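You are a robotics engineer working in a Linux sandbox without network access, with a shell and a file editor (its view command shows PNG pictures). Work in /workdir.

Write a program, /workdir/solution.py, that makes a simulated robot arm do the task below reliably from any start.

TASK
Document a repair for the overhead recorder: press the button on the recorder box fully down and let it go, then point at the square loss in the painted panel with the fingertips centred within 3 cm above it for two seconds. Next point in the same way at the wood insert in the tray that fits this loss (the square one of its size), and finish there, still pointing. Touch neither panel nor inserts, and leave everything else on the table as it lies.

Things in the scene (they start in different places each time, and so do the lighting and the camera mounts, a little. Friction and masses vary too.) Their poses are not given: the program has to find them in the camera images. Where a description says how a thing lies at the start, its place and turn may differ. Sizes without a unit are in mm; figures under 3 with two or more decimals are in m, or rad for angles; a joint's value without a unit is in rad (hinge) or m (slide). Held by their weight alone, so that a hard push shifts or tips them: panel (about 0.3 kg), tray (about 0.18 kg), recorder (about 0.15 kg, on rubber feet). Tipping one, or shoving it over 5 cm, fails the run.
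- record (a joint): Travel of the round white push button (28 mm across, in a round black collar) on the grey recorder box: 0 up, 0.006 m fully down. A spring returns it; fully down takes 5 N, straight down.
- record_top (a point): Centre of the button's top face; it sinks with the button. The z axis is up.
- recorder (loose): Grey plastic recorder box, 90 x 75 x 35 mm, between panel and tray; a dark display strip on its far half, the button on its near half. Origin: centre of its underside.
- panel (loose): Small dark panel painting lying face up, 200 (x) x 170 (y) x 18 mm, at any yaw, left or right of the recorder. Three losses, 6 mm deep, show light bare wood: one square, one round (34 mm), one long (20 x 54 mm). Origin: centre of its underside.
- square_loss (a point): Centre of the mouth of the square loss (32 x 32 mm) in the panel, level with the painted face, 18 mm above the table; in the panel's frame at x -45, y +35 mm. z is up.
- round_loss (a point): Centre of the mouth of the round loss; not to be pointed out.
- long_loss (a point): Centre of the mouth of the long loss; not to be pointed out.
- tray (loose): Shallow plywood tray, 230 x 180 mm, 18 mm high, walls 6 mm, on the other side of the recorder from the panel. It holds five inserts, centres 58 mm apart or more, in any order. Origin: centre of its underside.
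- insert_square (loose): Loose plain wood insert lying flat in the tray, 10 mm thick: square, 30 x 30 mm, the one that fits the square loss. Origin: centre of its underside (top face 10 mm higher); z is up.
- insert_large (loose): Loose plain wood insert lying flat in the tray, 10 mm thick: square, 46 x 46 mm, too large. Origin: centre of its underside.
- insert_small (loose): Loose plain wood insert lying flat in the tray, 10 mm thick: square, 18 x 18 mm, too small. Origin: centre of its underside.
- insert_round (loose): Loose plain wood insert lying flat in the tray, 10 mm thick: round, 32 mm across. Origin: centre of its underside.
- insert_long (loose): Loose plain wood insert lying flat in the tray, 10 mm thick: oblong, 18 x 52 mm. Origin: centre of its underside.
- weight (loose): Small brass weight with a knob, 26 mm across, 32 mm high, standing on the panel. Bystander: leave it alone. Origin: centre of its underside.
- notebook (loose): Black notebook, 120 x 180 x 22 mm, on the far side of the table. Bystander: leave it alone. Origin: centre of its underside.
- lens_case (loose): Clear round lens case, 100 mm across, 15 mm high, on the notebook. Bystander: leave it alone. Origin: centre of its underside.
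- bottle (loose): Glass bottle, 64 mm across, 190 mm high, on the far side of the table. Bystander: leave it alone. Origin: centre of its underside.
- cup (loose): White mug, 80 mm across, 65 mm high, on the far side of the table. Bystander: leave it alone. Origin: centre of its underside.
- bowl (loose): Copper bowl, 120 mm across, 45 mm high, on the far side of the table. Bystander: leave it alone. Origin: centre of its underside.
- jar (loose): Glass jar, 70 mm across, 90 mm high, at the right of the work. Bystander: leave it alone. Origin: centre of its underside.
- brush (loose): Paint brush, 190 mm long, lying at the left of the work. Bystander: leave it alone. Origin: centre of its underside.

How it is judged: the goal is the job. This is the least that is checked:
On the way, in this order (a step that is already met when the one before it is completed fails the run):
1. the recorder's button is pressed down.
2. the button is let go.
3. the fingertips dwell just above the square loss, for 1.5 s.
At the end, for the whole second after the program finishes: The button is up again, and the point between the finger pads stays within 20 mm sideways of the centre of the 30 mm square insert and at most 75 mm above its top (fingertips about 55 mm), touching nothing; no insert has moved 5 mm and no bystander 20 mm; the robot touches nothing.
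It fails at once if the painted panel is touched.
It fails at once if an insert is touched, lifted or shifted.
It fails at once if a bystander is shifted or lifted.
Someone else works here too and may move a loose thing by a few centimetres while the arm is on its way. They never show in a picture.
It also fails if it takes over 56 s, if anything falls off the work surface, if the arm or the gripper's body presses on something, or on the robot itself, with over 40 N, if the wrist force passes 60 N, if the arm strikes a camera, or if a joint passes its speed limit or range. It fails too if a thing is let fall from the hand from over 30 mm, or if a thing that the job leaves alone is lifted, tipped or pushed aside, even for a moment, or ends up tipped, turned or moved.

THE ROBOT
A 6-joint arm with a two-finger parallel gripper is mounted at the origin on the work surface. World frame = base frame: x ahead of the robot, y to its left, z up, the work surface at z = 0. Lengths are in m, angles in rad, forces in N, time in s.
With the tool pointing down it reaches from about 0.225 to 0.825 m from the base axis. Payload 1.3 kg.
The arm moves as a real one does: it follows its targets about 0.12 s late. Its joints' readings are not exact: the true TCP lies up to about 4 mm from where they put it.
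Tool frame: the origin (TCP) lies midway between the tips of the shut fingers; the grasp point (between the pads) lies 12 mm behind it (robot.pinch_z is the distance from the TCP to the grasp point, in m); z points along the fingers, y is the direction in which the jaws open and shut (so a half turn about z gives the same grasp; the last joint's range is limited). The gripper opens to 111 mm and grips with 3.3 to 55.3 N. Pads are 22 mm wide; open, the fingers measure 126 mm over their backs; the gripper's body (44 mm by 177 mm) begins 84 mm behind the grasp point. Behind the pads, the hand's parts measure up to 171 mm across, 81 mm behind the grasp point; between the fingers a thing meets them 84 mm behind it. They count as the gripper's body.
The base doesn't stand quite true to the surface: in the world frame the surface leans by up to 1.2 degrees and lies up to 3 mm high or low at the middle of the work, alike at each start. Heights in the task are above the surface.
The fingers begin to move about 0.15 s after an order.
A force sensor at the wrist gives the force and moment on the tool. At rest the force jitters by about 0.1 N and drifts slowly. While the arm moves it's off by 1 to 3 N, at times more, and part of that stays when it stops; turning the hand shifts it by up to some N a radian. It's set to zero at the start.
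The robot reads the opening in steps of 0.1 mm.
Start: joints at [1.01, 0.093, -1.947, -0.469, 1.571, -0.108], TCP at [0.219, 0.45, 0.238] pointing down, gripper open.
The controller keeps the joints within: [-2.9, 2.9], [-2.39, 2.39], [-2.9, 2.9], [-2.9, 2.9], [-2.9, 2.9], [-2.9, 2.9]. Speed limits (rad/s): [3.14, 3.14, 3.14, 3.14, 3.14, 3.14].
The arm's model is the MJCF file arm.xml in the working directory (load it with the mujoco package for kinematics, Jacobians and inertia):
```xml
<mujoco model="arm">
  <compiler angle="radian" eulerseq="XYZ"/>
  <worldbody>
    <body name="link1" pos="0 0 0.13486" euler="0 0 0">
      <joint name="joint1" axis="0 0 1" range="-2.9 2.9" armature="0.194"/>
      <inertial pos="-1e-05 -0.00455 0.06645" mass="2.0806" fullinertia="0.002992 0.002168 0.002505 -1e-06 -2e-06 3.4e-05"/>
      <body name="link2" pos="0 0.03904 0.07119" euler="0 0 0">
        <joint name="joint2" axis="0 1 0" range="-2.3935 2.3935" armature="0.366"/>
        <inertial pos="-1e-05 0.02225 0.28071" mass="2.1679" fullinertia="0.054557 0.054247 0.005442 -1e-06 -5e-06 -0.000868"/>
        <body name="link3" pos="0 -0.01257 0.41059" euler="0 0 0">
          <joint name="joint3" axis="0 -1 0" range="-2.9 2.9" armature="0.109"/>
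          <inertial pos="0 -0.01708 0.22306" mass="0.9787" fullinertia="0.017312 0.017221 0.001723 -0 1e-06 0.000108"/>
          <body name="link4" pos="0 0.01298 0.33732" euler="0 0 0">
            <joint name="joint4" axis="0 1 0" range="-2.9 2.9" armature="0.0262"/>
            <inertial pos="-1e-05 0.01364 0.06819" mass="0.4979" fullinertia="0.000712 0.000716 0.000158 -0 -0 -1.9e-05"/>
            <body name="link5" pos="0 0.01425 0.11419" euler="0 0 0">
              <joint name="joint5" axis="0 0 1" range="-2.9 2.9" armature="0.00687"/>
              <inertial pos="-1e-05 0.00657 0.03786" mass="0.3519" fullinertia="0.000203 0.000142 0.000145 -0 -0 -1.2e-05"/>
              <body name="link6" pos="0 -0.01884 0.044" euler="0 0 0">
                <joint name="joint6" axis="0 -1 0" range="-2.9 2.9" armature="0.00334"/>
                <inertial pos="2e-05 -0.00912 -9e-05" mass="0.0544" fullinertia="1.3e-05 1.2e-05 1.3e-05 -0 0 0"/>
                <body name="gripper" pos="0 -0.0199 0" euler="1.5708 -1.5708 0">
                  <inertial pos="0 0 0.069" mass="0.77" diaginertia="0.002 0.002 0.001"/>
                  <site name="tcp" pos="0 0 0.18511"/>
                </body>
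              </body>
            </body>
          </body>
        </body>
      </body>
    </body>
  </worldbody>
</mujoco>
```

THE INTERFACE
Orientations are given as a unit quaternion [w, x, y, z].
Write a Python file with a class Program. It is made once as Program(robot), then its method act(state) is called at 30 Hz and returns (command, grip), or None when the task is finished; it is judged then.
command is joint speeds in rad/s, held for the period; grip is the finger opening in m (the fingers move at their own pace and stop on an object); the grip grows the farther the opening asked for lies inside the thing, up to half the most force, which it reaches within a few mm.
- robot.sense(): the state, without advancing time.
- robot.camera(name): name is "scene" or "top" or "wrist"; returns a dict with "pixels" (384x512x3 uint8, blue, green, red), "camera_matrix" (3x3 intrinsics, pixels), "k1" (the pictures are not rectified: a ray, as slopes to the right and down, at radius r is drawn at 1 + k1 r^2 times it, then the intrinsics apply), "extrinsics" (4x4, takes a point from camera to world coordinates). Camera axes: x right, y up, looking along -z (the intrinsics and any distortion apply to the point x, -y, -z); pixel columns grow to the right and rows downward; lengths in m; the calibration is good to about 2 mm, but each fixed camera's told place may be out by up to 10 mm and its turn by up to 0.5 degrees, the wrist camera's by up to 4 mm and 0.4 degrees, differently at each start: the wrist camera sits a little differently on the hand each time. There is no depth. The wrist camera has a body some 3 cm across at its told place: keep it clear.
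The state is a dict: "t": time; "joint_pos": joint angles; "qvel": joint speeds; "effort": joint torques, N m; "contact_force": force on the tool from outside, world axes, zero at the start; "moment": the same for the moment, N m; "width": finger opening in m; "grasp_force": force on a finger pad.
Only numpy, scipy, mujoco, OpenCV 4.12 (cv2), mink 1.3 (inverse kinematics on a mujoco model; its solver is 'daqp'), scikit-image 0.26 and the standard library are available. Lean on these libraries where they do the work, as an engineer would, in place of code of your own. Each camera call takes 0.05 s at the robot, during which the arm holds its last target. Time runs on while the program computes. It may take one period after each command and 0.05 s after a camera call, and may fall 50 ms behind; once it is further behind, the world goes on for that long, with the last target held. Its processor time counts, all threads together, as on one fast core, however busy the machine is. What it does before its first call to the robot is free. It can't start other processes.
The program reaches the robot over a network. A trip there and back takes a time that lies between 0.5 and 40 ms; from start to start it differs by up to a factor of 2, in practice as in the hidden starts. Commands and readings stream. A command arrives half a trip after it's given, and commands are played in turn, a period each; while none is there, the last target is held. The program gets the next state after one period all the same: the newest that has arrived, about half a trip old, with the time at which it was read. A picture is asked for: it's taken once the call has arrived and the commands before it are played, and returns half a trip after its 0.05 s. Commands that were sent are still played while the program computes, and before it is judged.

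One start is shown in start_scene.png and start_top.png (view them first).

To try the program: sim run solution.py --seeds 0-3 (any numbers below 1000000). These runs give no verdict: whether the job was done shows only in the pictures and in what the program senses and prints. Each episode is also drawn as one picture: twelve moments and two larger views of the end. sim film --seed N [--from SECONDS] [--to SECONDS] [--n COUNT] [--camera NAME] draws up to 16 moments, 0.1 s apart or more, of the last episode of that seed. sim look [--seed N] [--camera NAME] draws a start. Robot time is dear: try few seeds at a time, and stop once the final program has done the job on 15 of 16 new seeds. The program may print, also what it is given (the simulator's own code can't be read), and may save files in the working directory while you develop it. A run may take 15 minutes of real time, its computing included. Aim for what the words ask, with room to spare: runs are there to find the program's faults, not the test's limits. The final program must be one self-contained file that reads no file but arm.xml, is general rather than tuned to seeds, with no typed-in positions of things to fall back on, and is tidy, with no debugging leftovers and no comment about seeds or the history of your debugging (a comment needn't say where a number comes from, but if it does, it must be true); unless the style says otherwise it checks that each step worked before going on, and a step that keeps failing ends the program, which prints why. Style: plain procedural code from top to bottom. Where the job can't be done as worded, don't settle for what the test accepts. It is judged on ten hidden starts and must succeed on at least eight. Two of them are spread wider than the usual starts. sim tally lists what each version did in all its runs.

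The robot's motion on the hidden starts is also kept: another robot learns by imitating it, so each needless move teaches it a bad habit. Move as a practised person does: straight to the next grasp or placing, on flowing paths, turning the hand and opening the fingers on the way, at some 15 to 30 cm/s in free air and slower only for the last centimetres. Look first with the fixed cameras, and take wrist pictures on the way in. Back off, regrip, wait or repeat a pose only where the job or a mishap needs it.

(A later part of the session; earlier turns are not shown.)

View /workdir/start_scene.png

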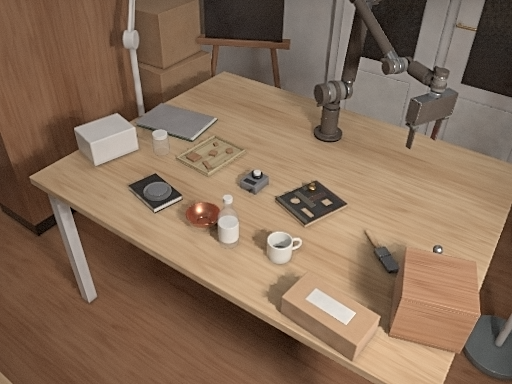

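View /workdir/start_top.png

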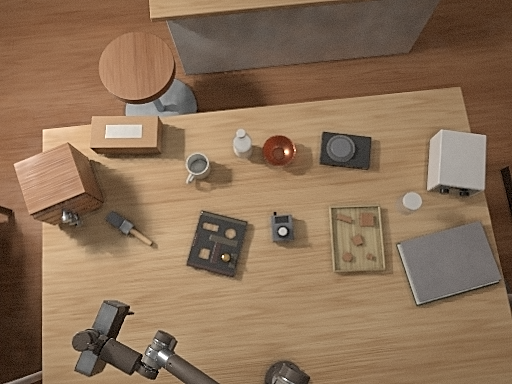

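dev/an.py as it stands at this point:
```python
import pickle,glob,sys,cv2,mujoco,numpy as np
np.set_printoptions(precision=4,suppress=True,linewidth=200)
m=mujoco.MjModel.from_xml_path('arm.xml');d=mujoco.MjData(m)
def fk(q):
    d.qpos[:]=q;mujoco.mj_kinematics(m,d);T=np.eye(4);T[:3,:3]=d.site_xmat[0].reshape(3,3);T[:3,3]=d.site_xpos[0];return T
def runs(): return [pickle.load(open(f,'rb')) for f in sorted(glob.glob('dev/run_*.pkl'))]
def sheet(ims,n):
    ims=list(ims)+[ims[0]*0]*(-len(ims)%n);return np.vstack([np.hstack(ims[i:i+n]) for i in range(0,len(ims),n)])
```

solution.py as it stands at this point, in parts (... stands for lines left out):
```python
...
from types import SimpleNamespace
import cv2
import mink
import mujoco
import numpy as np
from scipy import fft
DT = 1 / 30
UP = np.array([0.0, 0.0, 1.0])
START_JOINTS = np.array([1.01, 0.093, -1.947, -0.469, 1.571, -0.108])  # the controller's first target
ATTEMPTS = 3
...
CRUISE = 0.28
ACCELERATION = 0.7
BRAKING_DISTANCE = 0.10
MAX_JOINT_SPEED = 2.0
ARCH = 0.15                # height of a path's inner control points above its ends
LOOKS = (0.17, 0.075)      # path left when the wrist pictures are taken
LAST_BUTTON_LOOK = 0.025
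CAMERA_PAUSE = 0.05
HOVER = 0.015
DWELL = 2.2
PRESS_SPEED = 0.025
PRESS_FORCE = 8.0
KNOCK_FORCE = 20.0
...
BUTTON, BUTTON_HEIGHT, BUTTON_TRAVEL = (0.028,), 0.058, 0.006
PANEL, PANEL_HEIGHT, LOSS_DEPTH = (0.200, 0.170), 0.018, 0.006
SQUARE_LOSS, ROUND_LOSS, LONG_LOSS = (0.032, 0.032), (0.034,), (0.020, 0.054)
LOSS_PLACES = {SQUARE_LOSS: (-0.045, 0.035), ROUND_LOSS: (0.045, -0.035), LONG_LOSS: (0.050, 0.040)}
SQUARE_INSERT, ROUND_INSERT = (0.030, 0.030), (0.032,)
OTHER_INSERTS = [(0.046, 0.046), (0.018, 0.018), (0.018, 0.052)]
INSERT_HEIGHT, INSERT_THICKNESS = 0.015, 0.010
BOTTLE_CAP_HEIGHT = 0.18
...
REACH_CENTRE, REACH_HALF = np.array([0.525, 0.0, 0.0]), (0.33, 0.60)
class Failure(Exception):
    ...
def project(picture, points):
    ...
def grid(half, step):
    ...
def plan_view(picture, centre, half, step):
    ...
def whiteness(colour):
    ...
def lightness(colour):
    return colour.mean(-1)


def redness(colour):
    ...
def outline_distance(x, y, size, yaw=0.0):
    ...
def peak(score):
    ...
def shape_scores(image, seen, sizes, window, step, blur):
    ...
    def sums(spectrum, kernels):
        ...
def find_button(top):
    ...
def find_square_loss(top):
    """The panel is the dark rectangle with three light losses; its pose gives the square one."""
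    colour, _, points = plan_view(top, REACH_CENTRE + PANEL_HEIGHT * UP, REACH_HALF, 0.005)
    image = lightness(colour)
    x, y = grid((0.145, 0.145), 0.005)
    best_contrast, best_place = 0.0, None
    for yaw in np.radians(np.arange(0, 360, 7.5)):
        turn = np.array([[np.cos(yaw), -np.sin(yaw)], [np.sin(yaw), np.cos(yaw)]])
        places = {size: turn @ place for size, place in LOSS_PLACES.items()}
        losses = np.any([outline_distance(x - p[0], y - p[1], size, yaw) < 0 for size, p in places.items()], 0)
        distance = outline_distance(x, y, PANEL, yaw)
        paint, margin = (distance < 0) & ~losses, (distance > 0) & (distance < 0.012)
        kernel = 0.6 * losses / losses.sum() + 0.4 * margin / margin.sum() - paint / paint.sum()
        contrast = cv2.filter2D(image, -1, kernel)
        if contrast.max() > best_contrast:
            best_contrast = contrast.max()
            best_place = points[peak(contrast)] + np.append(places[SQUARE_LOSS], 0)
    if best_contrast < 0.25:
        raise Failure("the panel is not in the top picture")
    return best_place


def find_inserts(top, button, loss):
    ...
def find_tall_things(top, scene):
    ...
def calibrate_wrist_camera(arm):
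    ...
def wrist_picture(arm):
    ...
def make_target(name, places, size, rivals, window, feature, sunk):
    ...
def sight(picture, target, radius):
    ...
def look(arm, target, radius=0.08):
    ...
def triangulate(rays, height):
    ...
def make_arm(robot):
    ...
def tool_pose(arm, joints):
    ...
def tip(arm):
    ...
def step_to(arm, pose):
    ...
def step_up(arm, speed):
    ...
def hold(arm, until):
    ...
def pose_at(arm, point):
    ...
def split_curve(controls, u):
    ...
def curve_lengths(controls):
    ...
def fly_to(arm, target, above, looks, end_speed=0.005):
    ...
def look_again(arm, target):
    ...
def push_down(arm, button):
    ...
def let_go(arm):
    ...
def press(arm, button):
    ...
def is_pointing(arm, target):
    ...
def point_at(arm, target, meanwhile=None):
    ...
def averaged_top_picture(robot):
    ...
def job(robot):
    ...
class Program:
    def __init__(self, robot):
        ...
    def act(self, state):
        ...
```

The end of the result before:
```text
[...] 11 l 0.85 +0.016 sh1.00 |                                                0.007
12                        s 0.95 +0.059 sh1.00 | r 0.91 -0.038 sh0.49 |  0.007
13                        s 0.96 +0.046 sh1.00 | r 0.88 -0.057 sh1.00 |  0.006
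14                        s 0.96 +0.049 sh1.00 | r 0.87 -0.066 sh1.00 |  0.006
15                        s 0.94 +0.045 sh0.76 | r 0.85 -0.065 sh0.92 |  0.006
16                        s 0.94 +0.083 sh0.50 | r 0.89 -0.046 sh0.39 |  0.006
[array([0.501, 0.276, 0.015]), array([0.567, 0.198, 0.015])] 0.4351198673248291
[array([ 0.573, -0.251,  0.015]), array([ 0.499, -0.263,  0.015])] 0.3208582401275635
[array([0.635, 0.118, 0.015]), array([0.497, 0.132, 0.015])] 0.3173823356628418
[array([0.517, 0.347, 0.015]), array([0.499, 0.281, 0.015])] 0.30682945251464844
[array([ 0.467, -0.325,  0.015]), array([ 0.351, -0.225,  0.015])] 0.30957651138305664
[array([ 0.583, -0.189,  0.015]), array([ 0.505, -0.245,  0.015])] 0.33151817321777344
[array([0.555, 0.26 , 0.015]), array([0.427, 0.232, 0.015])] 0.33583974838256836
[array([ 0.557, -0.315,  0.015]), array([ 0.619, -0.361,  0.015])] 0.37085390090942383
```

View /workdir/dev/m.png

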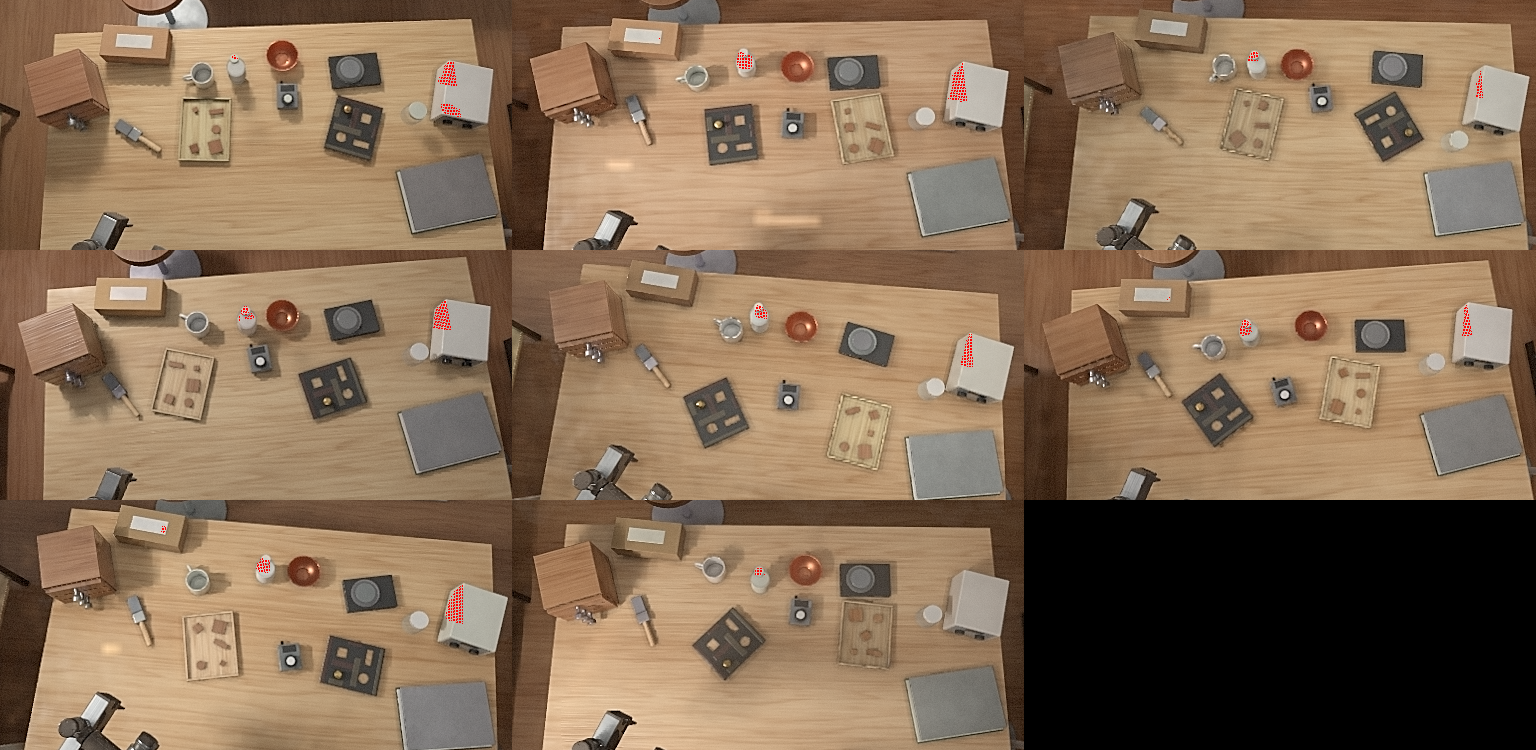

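```bash
cd /workdir; python - <<'E'
s=open('solution.py').read()
s=s.replace("""    return colour.mean(-1)
""","""    brightness = np.exp(colour.mean(-1))
    return brightness / brightness.max()
""").replace("image = lightness(colour)\n    x, y","image = colour.mean(-1)\n    x, y")
open('solution.py','w').write(s)
E
python dev/a5.py | grep ' l ' | cut -c1-26 | paste - - - -; mkdir -p dev/old; mv dev/run_* dev/old/
cat > dev/log.py <<'E'

_look=look;_pose_at=pose_at
def look(arm,target,radius=0.08):
    ok=_look(arm,target,radius);print('%.2f'%arm.state['t'],target.name,ok,np.round(target.point*1000,1),len(target.rays),'tip',np.round((tip(arm)-target.point)*1000,1),'turn %.0f'%np.degrees(arm.pose[3]-np.arctan2(arm.pose[1],arm.pose[0])));return ok
_mt=make_target
def make_target(n,p,*a):
    print(n,np.round(np.array(p)*1000).tolist());return _mt(n,p,*a)
E
cat solution.py dev/log.py dev/wrap.py > try.py; sim run try.py --seeds 3-6
```

```text
0 l 0.92 +0.014 sh0.81 |  	1 l 0.92 +0.032 sh0.97 |  	2 l 0.85 +0.017 sh1.00 |  	3 l 0.74 +0.017 sh1.00 |  
4 l 0.77 +0.018 sh0.69 |  	6 l 0.76 +0.023 sh1.00 |  	7 l 0.88 +0.025 sh1.00 |  	8 l 0.91 +0.026 sh1.00 |  
9 l 0.92 +0.035 sh0.91 |  	10 l 0.90 +0.043 sh0.54 | 	11 l 0.84 +0.026 sh1.00 | 	12 l 0.76 +0.039 sh0.49 | 
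6 l 0.95 +0.013 sh0.66 |  	7 l 0.90 +0.016 sh1.00 |  	8 l 0.93 +0.016 sh1.00 |  	9 l 0.93 +0.011 sh1.00 |  
10 l 0.94 +0.013 sh0.82 | 	0 l 0.95 +0.030 sh0.89 |  	1 l 0.93 +0.019 sh0.87 |  	2 l 0.85 -0.007 sh1.00 |  
6 l 0.89 +0.009 sh1.00 |  	7 l 0.92 -0.001 sh1.00 |  	8 l 0.94 +0.020 sh1.00 |  	9 l 0.94 +0.020 sh0.97 |  
10 l 0.94 +0.017 sh0.63 | 	11 l 0.90 +0.008 sh1.00 | 		
seed 3: ran (15.83 s, 0.33 s of it while the program computed)
  peaks (forces smoothed over 0.04 s; joint_speed as a share of its limit): {'wrist_N': 10.58, 'joint_speed': 0.2}
  printed:
    button [[645.0, -90.0, 58.0]]
    square loss [[514.0, -327.0, 18.0]]
    2.48 button True [648.3 -82.4  58. ] 1 tip [-105.2  116.8  110. ] turn 4
    2.83 button True [648.4 -84.2  55.9] 2 tip [-47.6  42.8  78.2] turn 1
    3.12 button True [648.  -84.6  56.3] 3 tip [-15.2   6.6  40. ] turn 0
    5.84 square loss True [ 515.4 -317.7   18. ] 1 tip [ 69.5 120.1 131.6] turn -0
    6.16 square loss True [ 513.3 -319.3   15.1] 2 tip [ 30.2  42.1 114.3] turn -0
    7.21 square loss True [ 513.3 -319.3   15.1] 2 tip [ 0.3  0.  15.5] turn 0
    9.34 square loss True [ 513.3 -319.3   15.1] 2 tip [ 0.1  0.1 15.1] turn 0
    square insert [[635.0, 119.0, 15.0], [497.0, 131.0, 15.0]]
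    10.99 square insert False [635.  119.4  15. ] 0 tip [ -42.1 -142.1  120.3] turn -1
    11.31 square insert True [636.1 125.5  15. ] 1 tip [-21.1 -59.9  94.1] turn -0
    12.36 square insert True [636.1 125.5  15. ] 1 tip [ 0.   0.1 15.3] turn 0
    14.48 square insert True [636.1 125.5  15. ] 1 tip [-0.2  0.6 15.1] turn 0
    done: button pressed, square loss and square insert pointed out
    dev/run_1799214128208.pkl
seed 4: ran (15.35 s, 0.48 s of it while the program computed)
  peaks (forces smoothed over 0.04 s; joint_speed as a share of its limit): {'wrist_N': 11.84, 'joint_speed': 0.21}
  printed:
    button [[492.0, -21.0, 58.0]]
    square loss [[491.0, 222.0, 18.0]]
    2.03 button True [500.  -24.2  58. ] 1 tip [-81.7 128.5 120. ] turn 1
    2.38 button True [499.8 -25.8  56.5] 2 tip [-38.3  49.5  80.9] turn 1
    2.67 button True [499.5 -26.4  56.1] 3 tip [-12.8   7.1  42.2] turn 0
    5.12 square loss True [497.6 214.2  18. ] 1 tip [  -6.2 -122.7  126.8] turn -1
    5.44 square loss True [497.7 214.7  16.9] 2 tip [ -9.3 -36.1 100.9] turn -0
    6.46 square loss True [497.7 214.7  16.9] 2 tip [-0.4  1.1 15.3] turn 0
    8.59 square loss True [497.7 214.7  16.9] 2 tip [-0.  -0.  15.1] turn 0
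    square insert [[467.0, -324.0, 15.0], [351.0, -226.0, 15.0]]
    10.51 square insert True [ 476.9 -331.7   15. ] 1 tip [ -4.6 160.  116.1] turn 1
    10.86 square insert True [ 475.7 -333.6   12.5] 2 tip [-8.5 64.8 90.2] turn 1
    11.88 square insert True [ 475.7 -333.6   12.5] 2 tip [-1.  -1.2 15.3] turn 0
    13.99 square insert True [ 475.7 -333.6   12.5] 2 tip [ 0.2  0.3 15.1] turn 0
    done: button pressed, square loss and square insert pointed out
    dev/run_1799214127313.pkl
seed 5: ran (15.38 s, 0.48 s of it while the program computed)
  peaks (forces smoothed over 0.04 s; joint_speed as a share of its limit): {'wrist_N': 13.21, 'joint_speed': 0.2}
  printed:
    button [[615.0, 21.0, 58.0]]
    square loss [[527.0, -172.0, 18.0]]
    2.16 button True [620.5  21.7  58. ] 1 tip [-109.8  107.2  114.1] turn 3
    2.51 button True [620.9  20.7  56.6] 2 tip [-47.5  38.1  78.7] turn 1
    2.80 button True [620.8  20.3  56.3] 3 tip [-14.7   3.9  40. ] turn 0
    5.22 square loss True [ 535.9 -173.    18. ] 1 tip [ 48.5 116.4 133. ] turn -1
    5.53 square loss True [ 534.1 -175.6   14.1] 2 tip [ 16.7  37.2 115.5] turn -0
    6.58 square loss True [ 534.1 -175.6   14.1] 2 tip [ 0.1 -0.6 15.5] turn 0
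    8.69 square loss True [ 534.1 -175.6   14.1] 2 tip [ 0.1  0.3 15.1] turn 0
    square insert [[517.0, 346.0, 15.0], [499.0, 280.0, 15.0]]
    10.54 square insert True [520.2 352.7  15. ] 1 tip [  -3.5 -155.6  117.6] turn -2
    10.93 square insert True [520.2 351.2  17.9] 2 tip [ -5.1 -55.9  82.9] turn -1
    11.92 square insert True [520.2 351.2  17.9] 2 tip [-1.1  1.8 15.3] turn 0
    14.03 square insert True [520.2 351.2  17.9] 2 tip [-0.   0.1 15.1] turn 0
    done: button pressed, square loss and square insert pointed out
    dev/run_1799214127684.pkl
seed 6: ran (16.11 s, 0.52 s of it while the program computed)
  peaks (forces smoothed over 0.04 s; joint_speed as a share of its limit): {'wrist_N': 10.58, 'joint_speed': 0.2}
  printed:
    button [[621.0, -81.0, 58.0]]
    square loss [[518.0, 222.0, 18.0]]
    2.42 button True [624.2 -79.2  58. ] 1 tip [-100.9  122.   110.6] turn 4
    2.77 button True [623.8 -80.9  56.7] 2 tip [-44.8  46.8  77.6] turn 1
    3.05 button True [623.3 -81.   57.6] 3 tip [-14.2   8.3  39.2] turn 0
    5.90 square loss True [521.7 225.   18. ] 1 tip [  43.7 -135.9  130. ] turn 1
    6.25 square loss True [522.  225.   18.1] 2 tip [ 13.7 -42.8 104.2] turn 0
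    7.28 square loss True [522.  225.   18.1] 2 tip [-0.4  1.4 15.5] turn 0
    9.39 square loss True [522.  225.   18.1] 2 tip [-0.   0.  15.1] turn 0
    square insert [[557.0, -315.0, 15.0], [617.0, -361.0, 15.0]]
    11.31 square insert True [ 559.9 -313.6   15. ] 1 tip [-15.6 151.4 116.8] turn 2
    11.66 square insert True [ 559.  -314.4   14.2] 2 tip [-11.3  53.5  88. ] turn 1
    12.64 square insert True [ 559.  -314.4   14.2] 2 tip [-0.8 -1.4 15.3] turn 0
    14.76 square insert True [ 559.  -314.4   14.2] 2 tip [ 0.2  0.3 15.1] turn 0
    done: button pressed, square loss and square insert pointed out
    dev/run_1799214127658.pkl
seed 3 drawn, picture: /workdir/pics/film_15_3.png
seed 4 drawn, picture: /workdir/pics/film_15_4.png
seed 5 drawn, picture: /workdir/pics/film_15_5.png
seed 6 drawn, picture: /workdir/pics/film_15_6.png
4 run
```

```bash
cd /workdir; cat > dev/a6.py <<'E'
from an import *
import sys
Rs=runs()[-int(sys.argv[1]):]
ims=[];plots=[]
for R in Rs:
    S=R['states'];t=np.array([s['t'] for s in S]);p=np.array([fk(s['joint_pos'])[:3,3] for s in S]);F=np.array([s['contact_force'][2] for s in S])
    v=np.linalg.norm(np.diff(p,axis=0),axis=1)/np.maximum(np.diff(t),1e-3)
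    im=np.full((300,1600,3),255,np.uint8)
    for k in range(17): cv2.line(im,(k*95,0),(k*95,300),(220,220,220))
    for y,sc,col,tt in ((v,700,(0,0,255),t[1:]),(p[:,2],1000,(255,0,0),t),(F+3,15,(0,150,0),t)): cv2.polylines(im,[np.c_[tt*95,295-y*sc].astype(np.int32)],False,col)
    plots.append(im)
    w=[(i,c) for n,i,c in R['pics'] if n=='wrist'];ims+=[w[3][1]['pixels'],w[-5][1]['pixels'],w[-3][1]['pixels'],w[-1][1]['pixels']]
    i=F.argmax();print('bottom',p[i],F[i],'max cpu',np.sort(R['cpu'])[-4:],np.median(R['cpu']))
cv2.imwrite('dev/m.png',np.vstack(plots));cv2.imwrite('dev/m2.png',sheet(ims,4))
E
python dev/a6.py 4
```

View /workdir/dev/m.png

View /workdir/dev/m2.png

View /workdir/pics/film_15_3.png

```text
bottom [ 0.5015 -0.027   0.0528] 11.38379909510028 max cpu [0.0132 0.0142 0.1291 0.4466] 0.0
bottom [ 0.6259 -0.0821  0.0507] 10.092800621515124 max cpu [0.0146 0.0147 0.1105 0.4741] 0.0
bottom [0.6237 0.0211 0.0513] 11.770192931145864 max cpu [0.014  0.0145 0.1321 0.4768] 0.0
bottom [ 0.6506 -0.0861  0.0504] 9.985101790970145 max cpu [0.013  0.0139 0.1277 0.3277] 0.0
```

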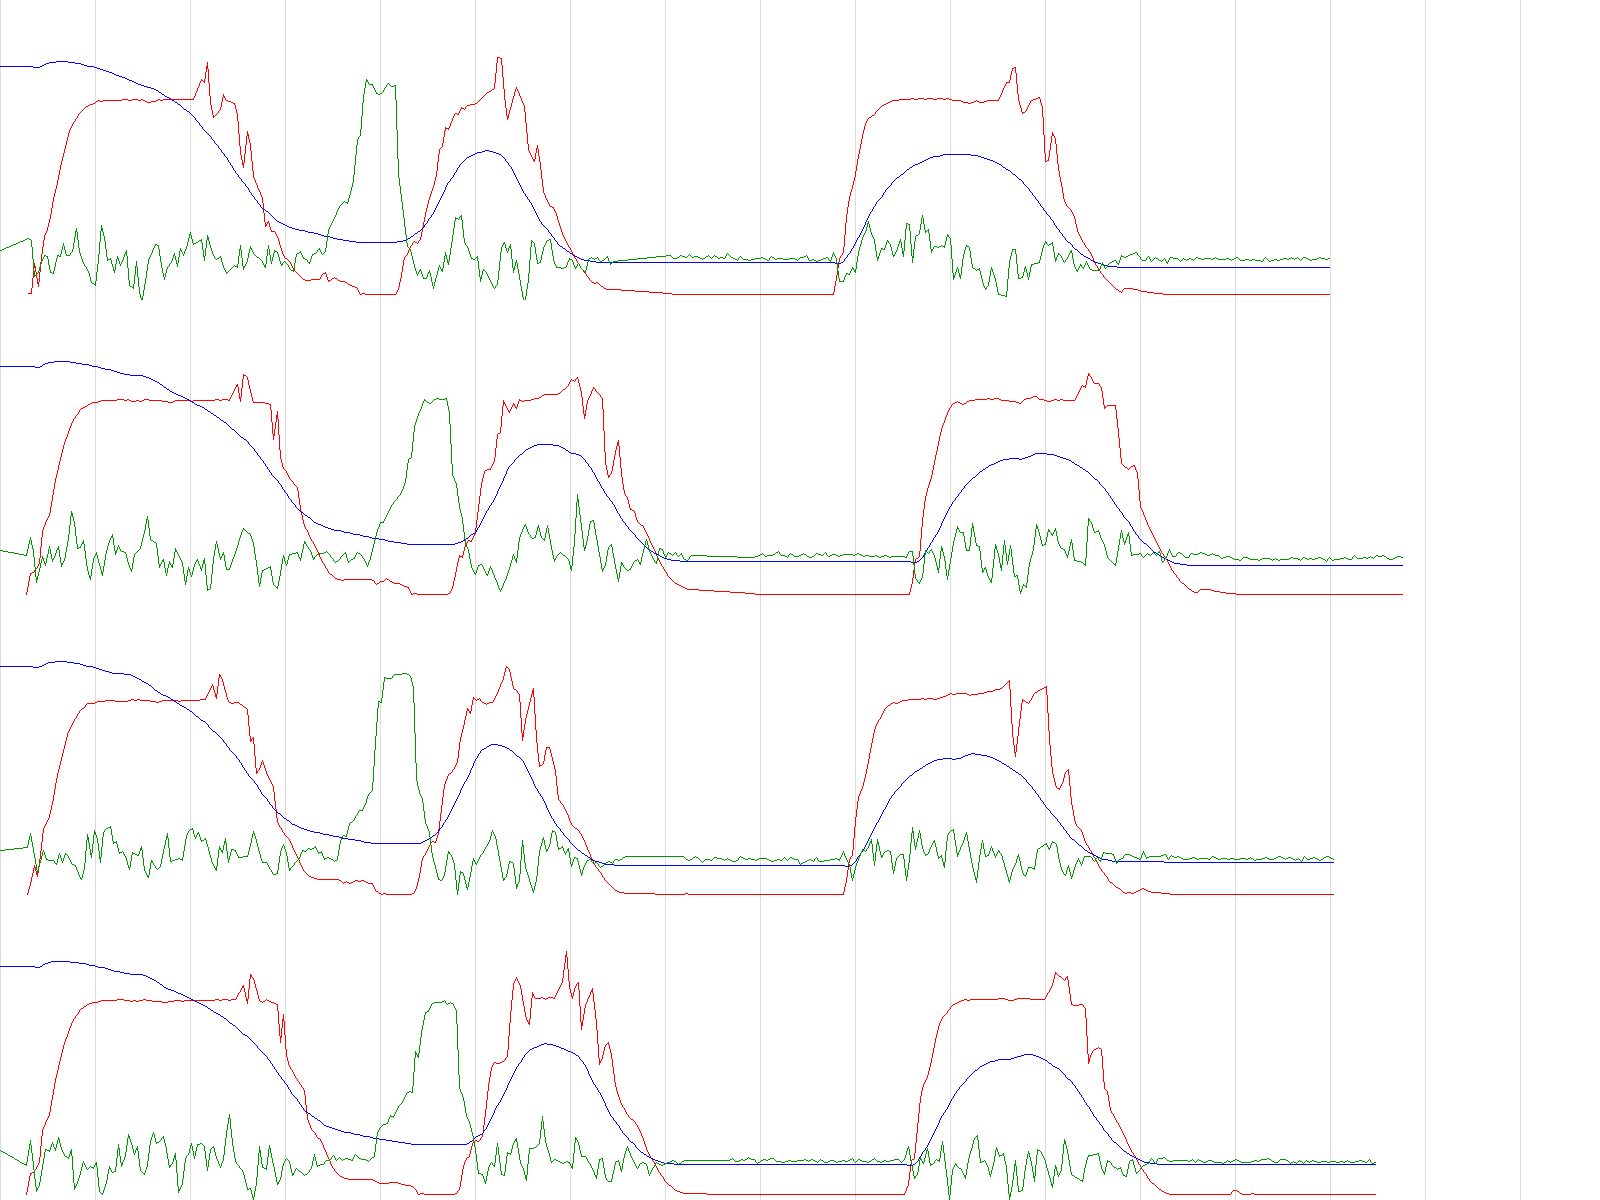

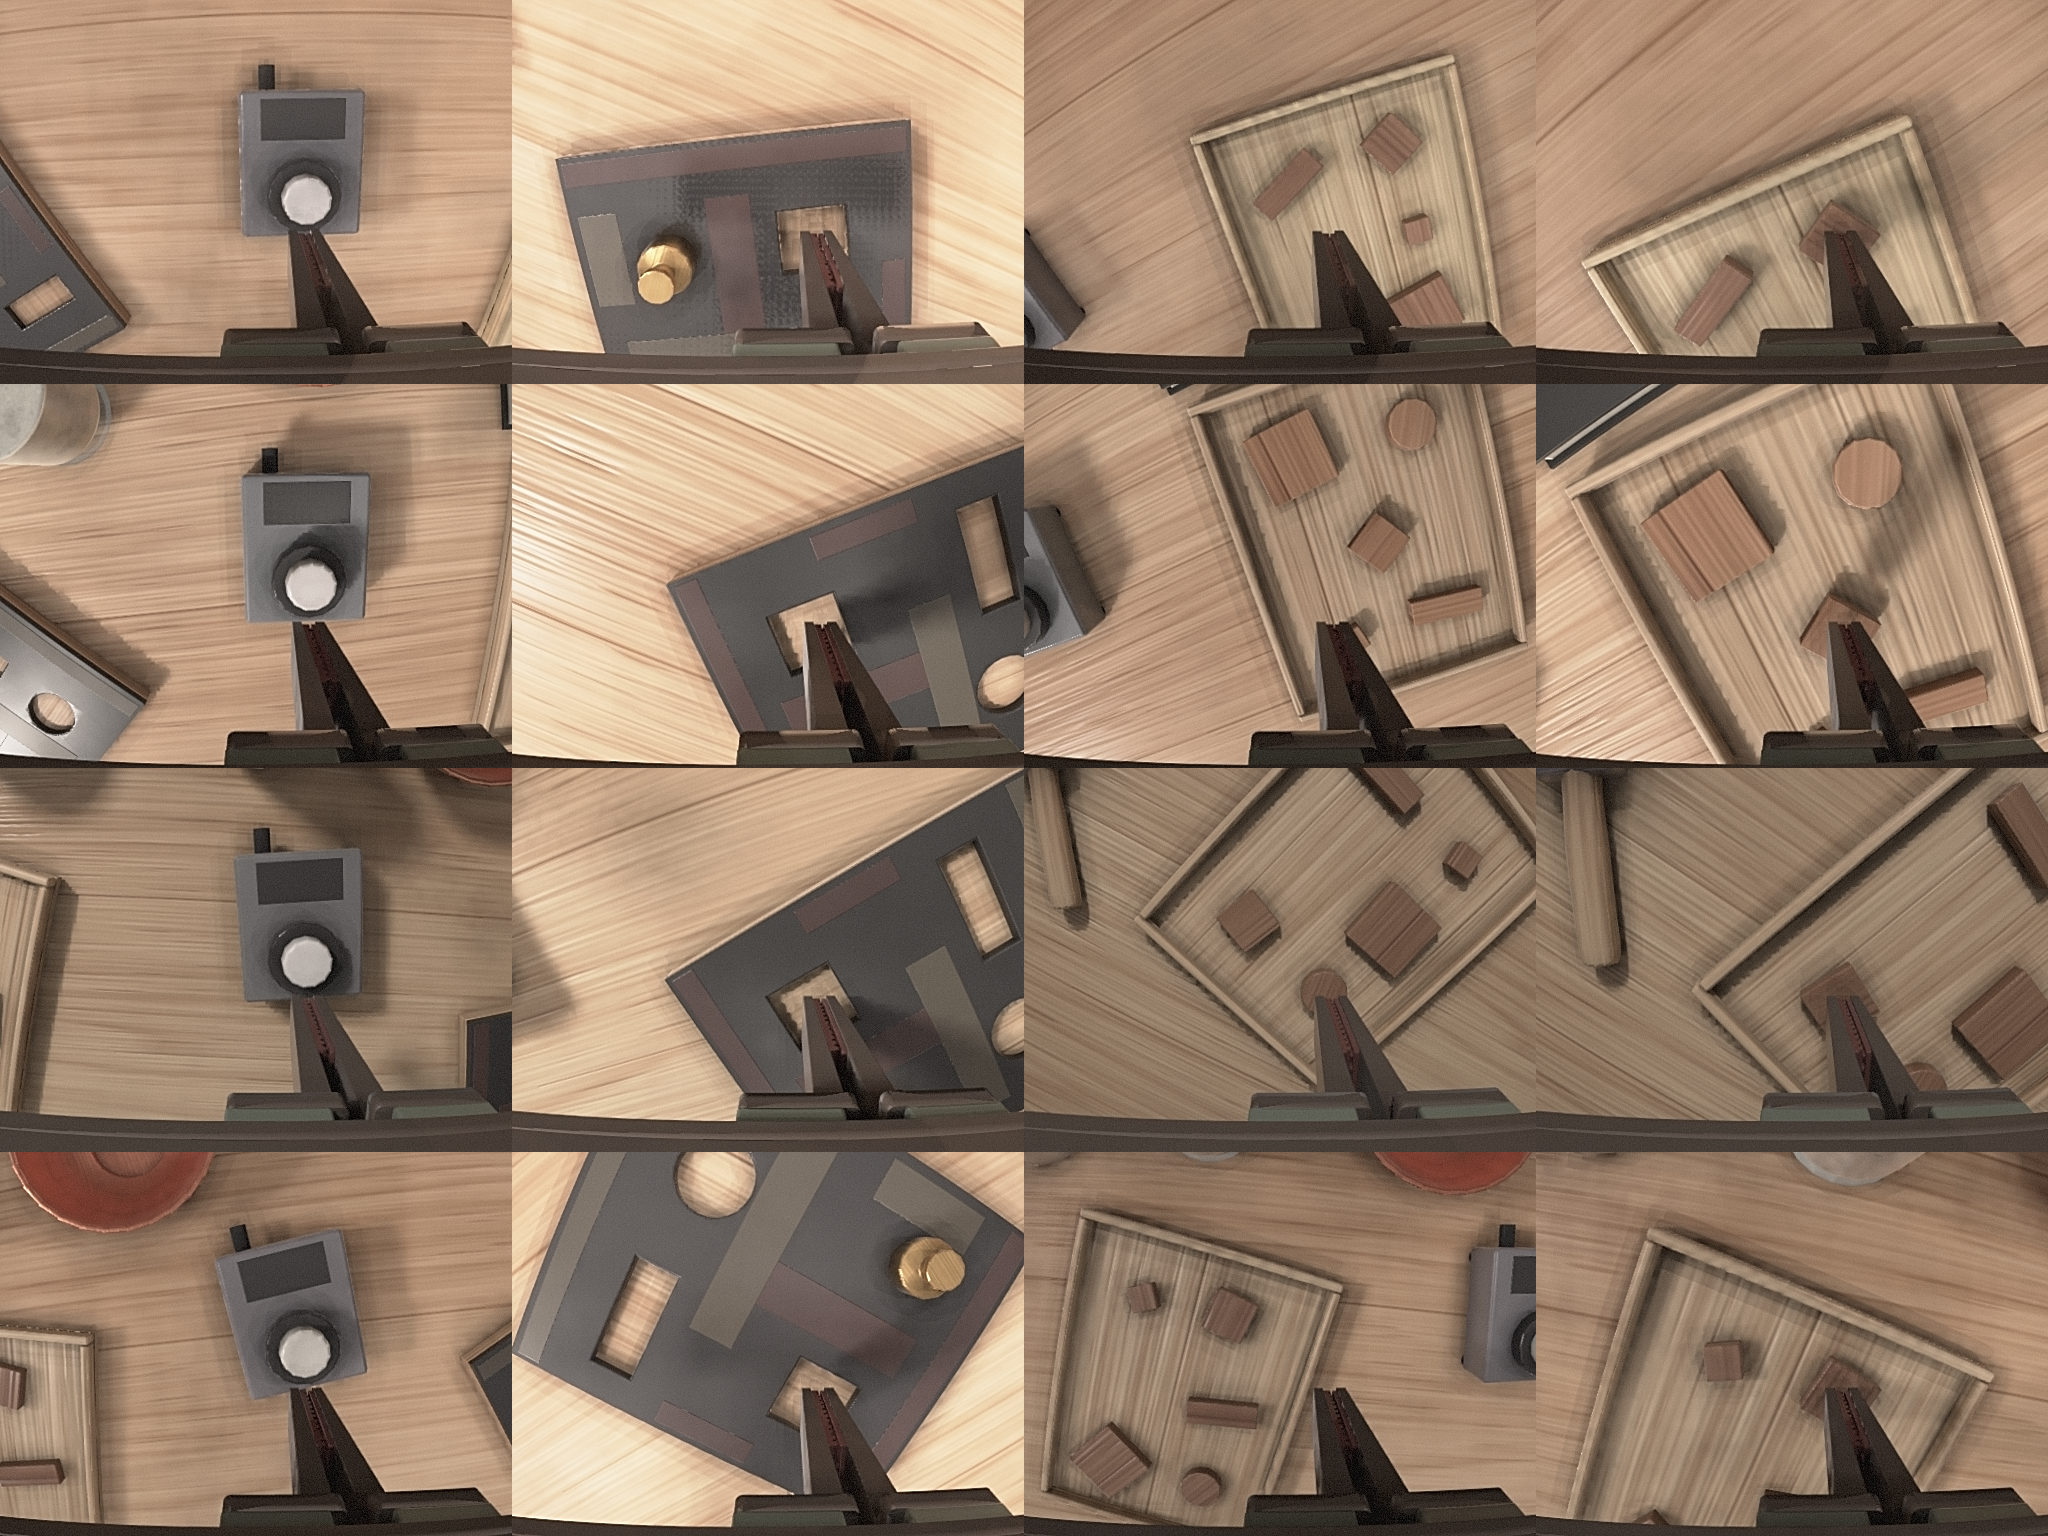

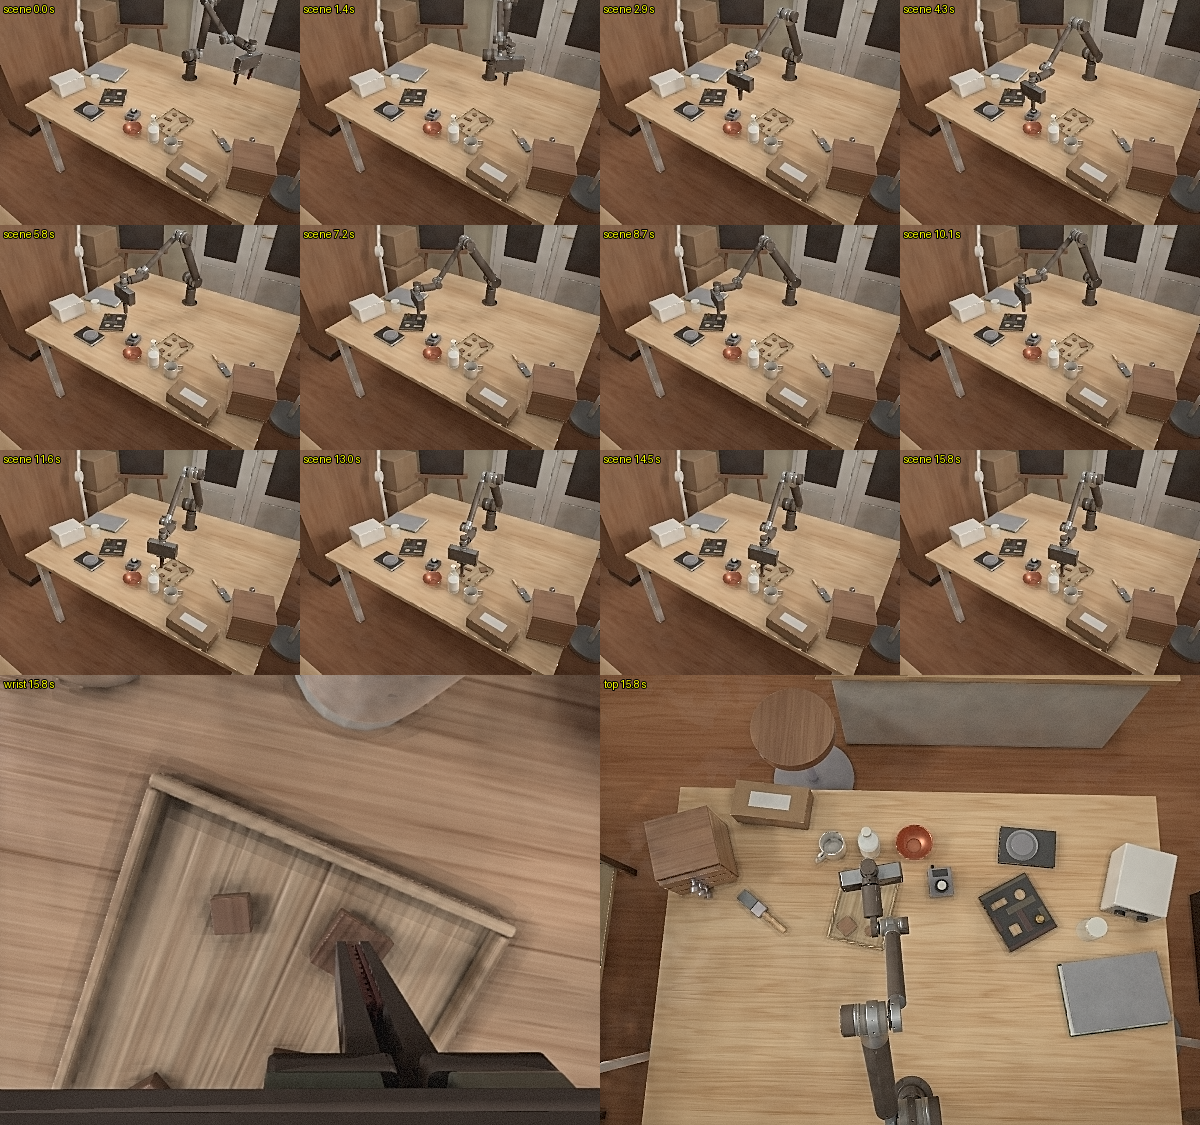

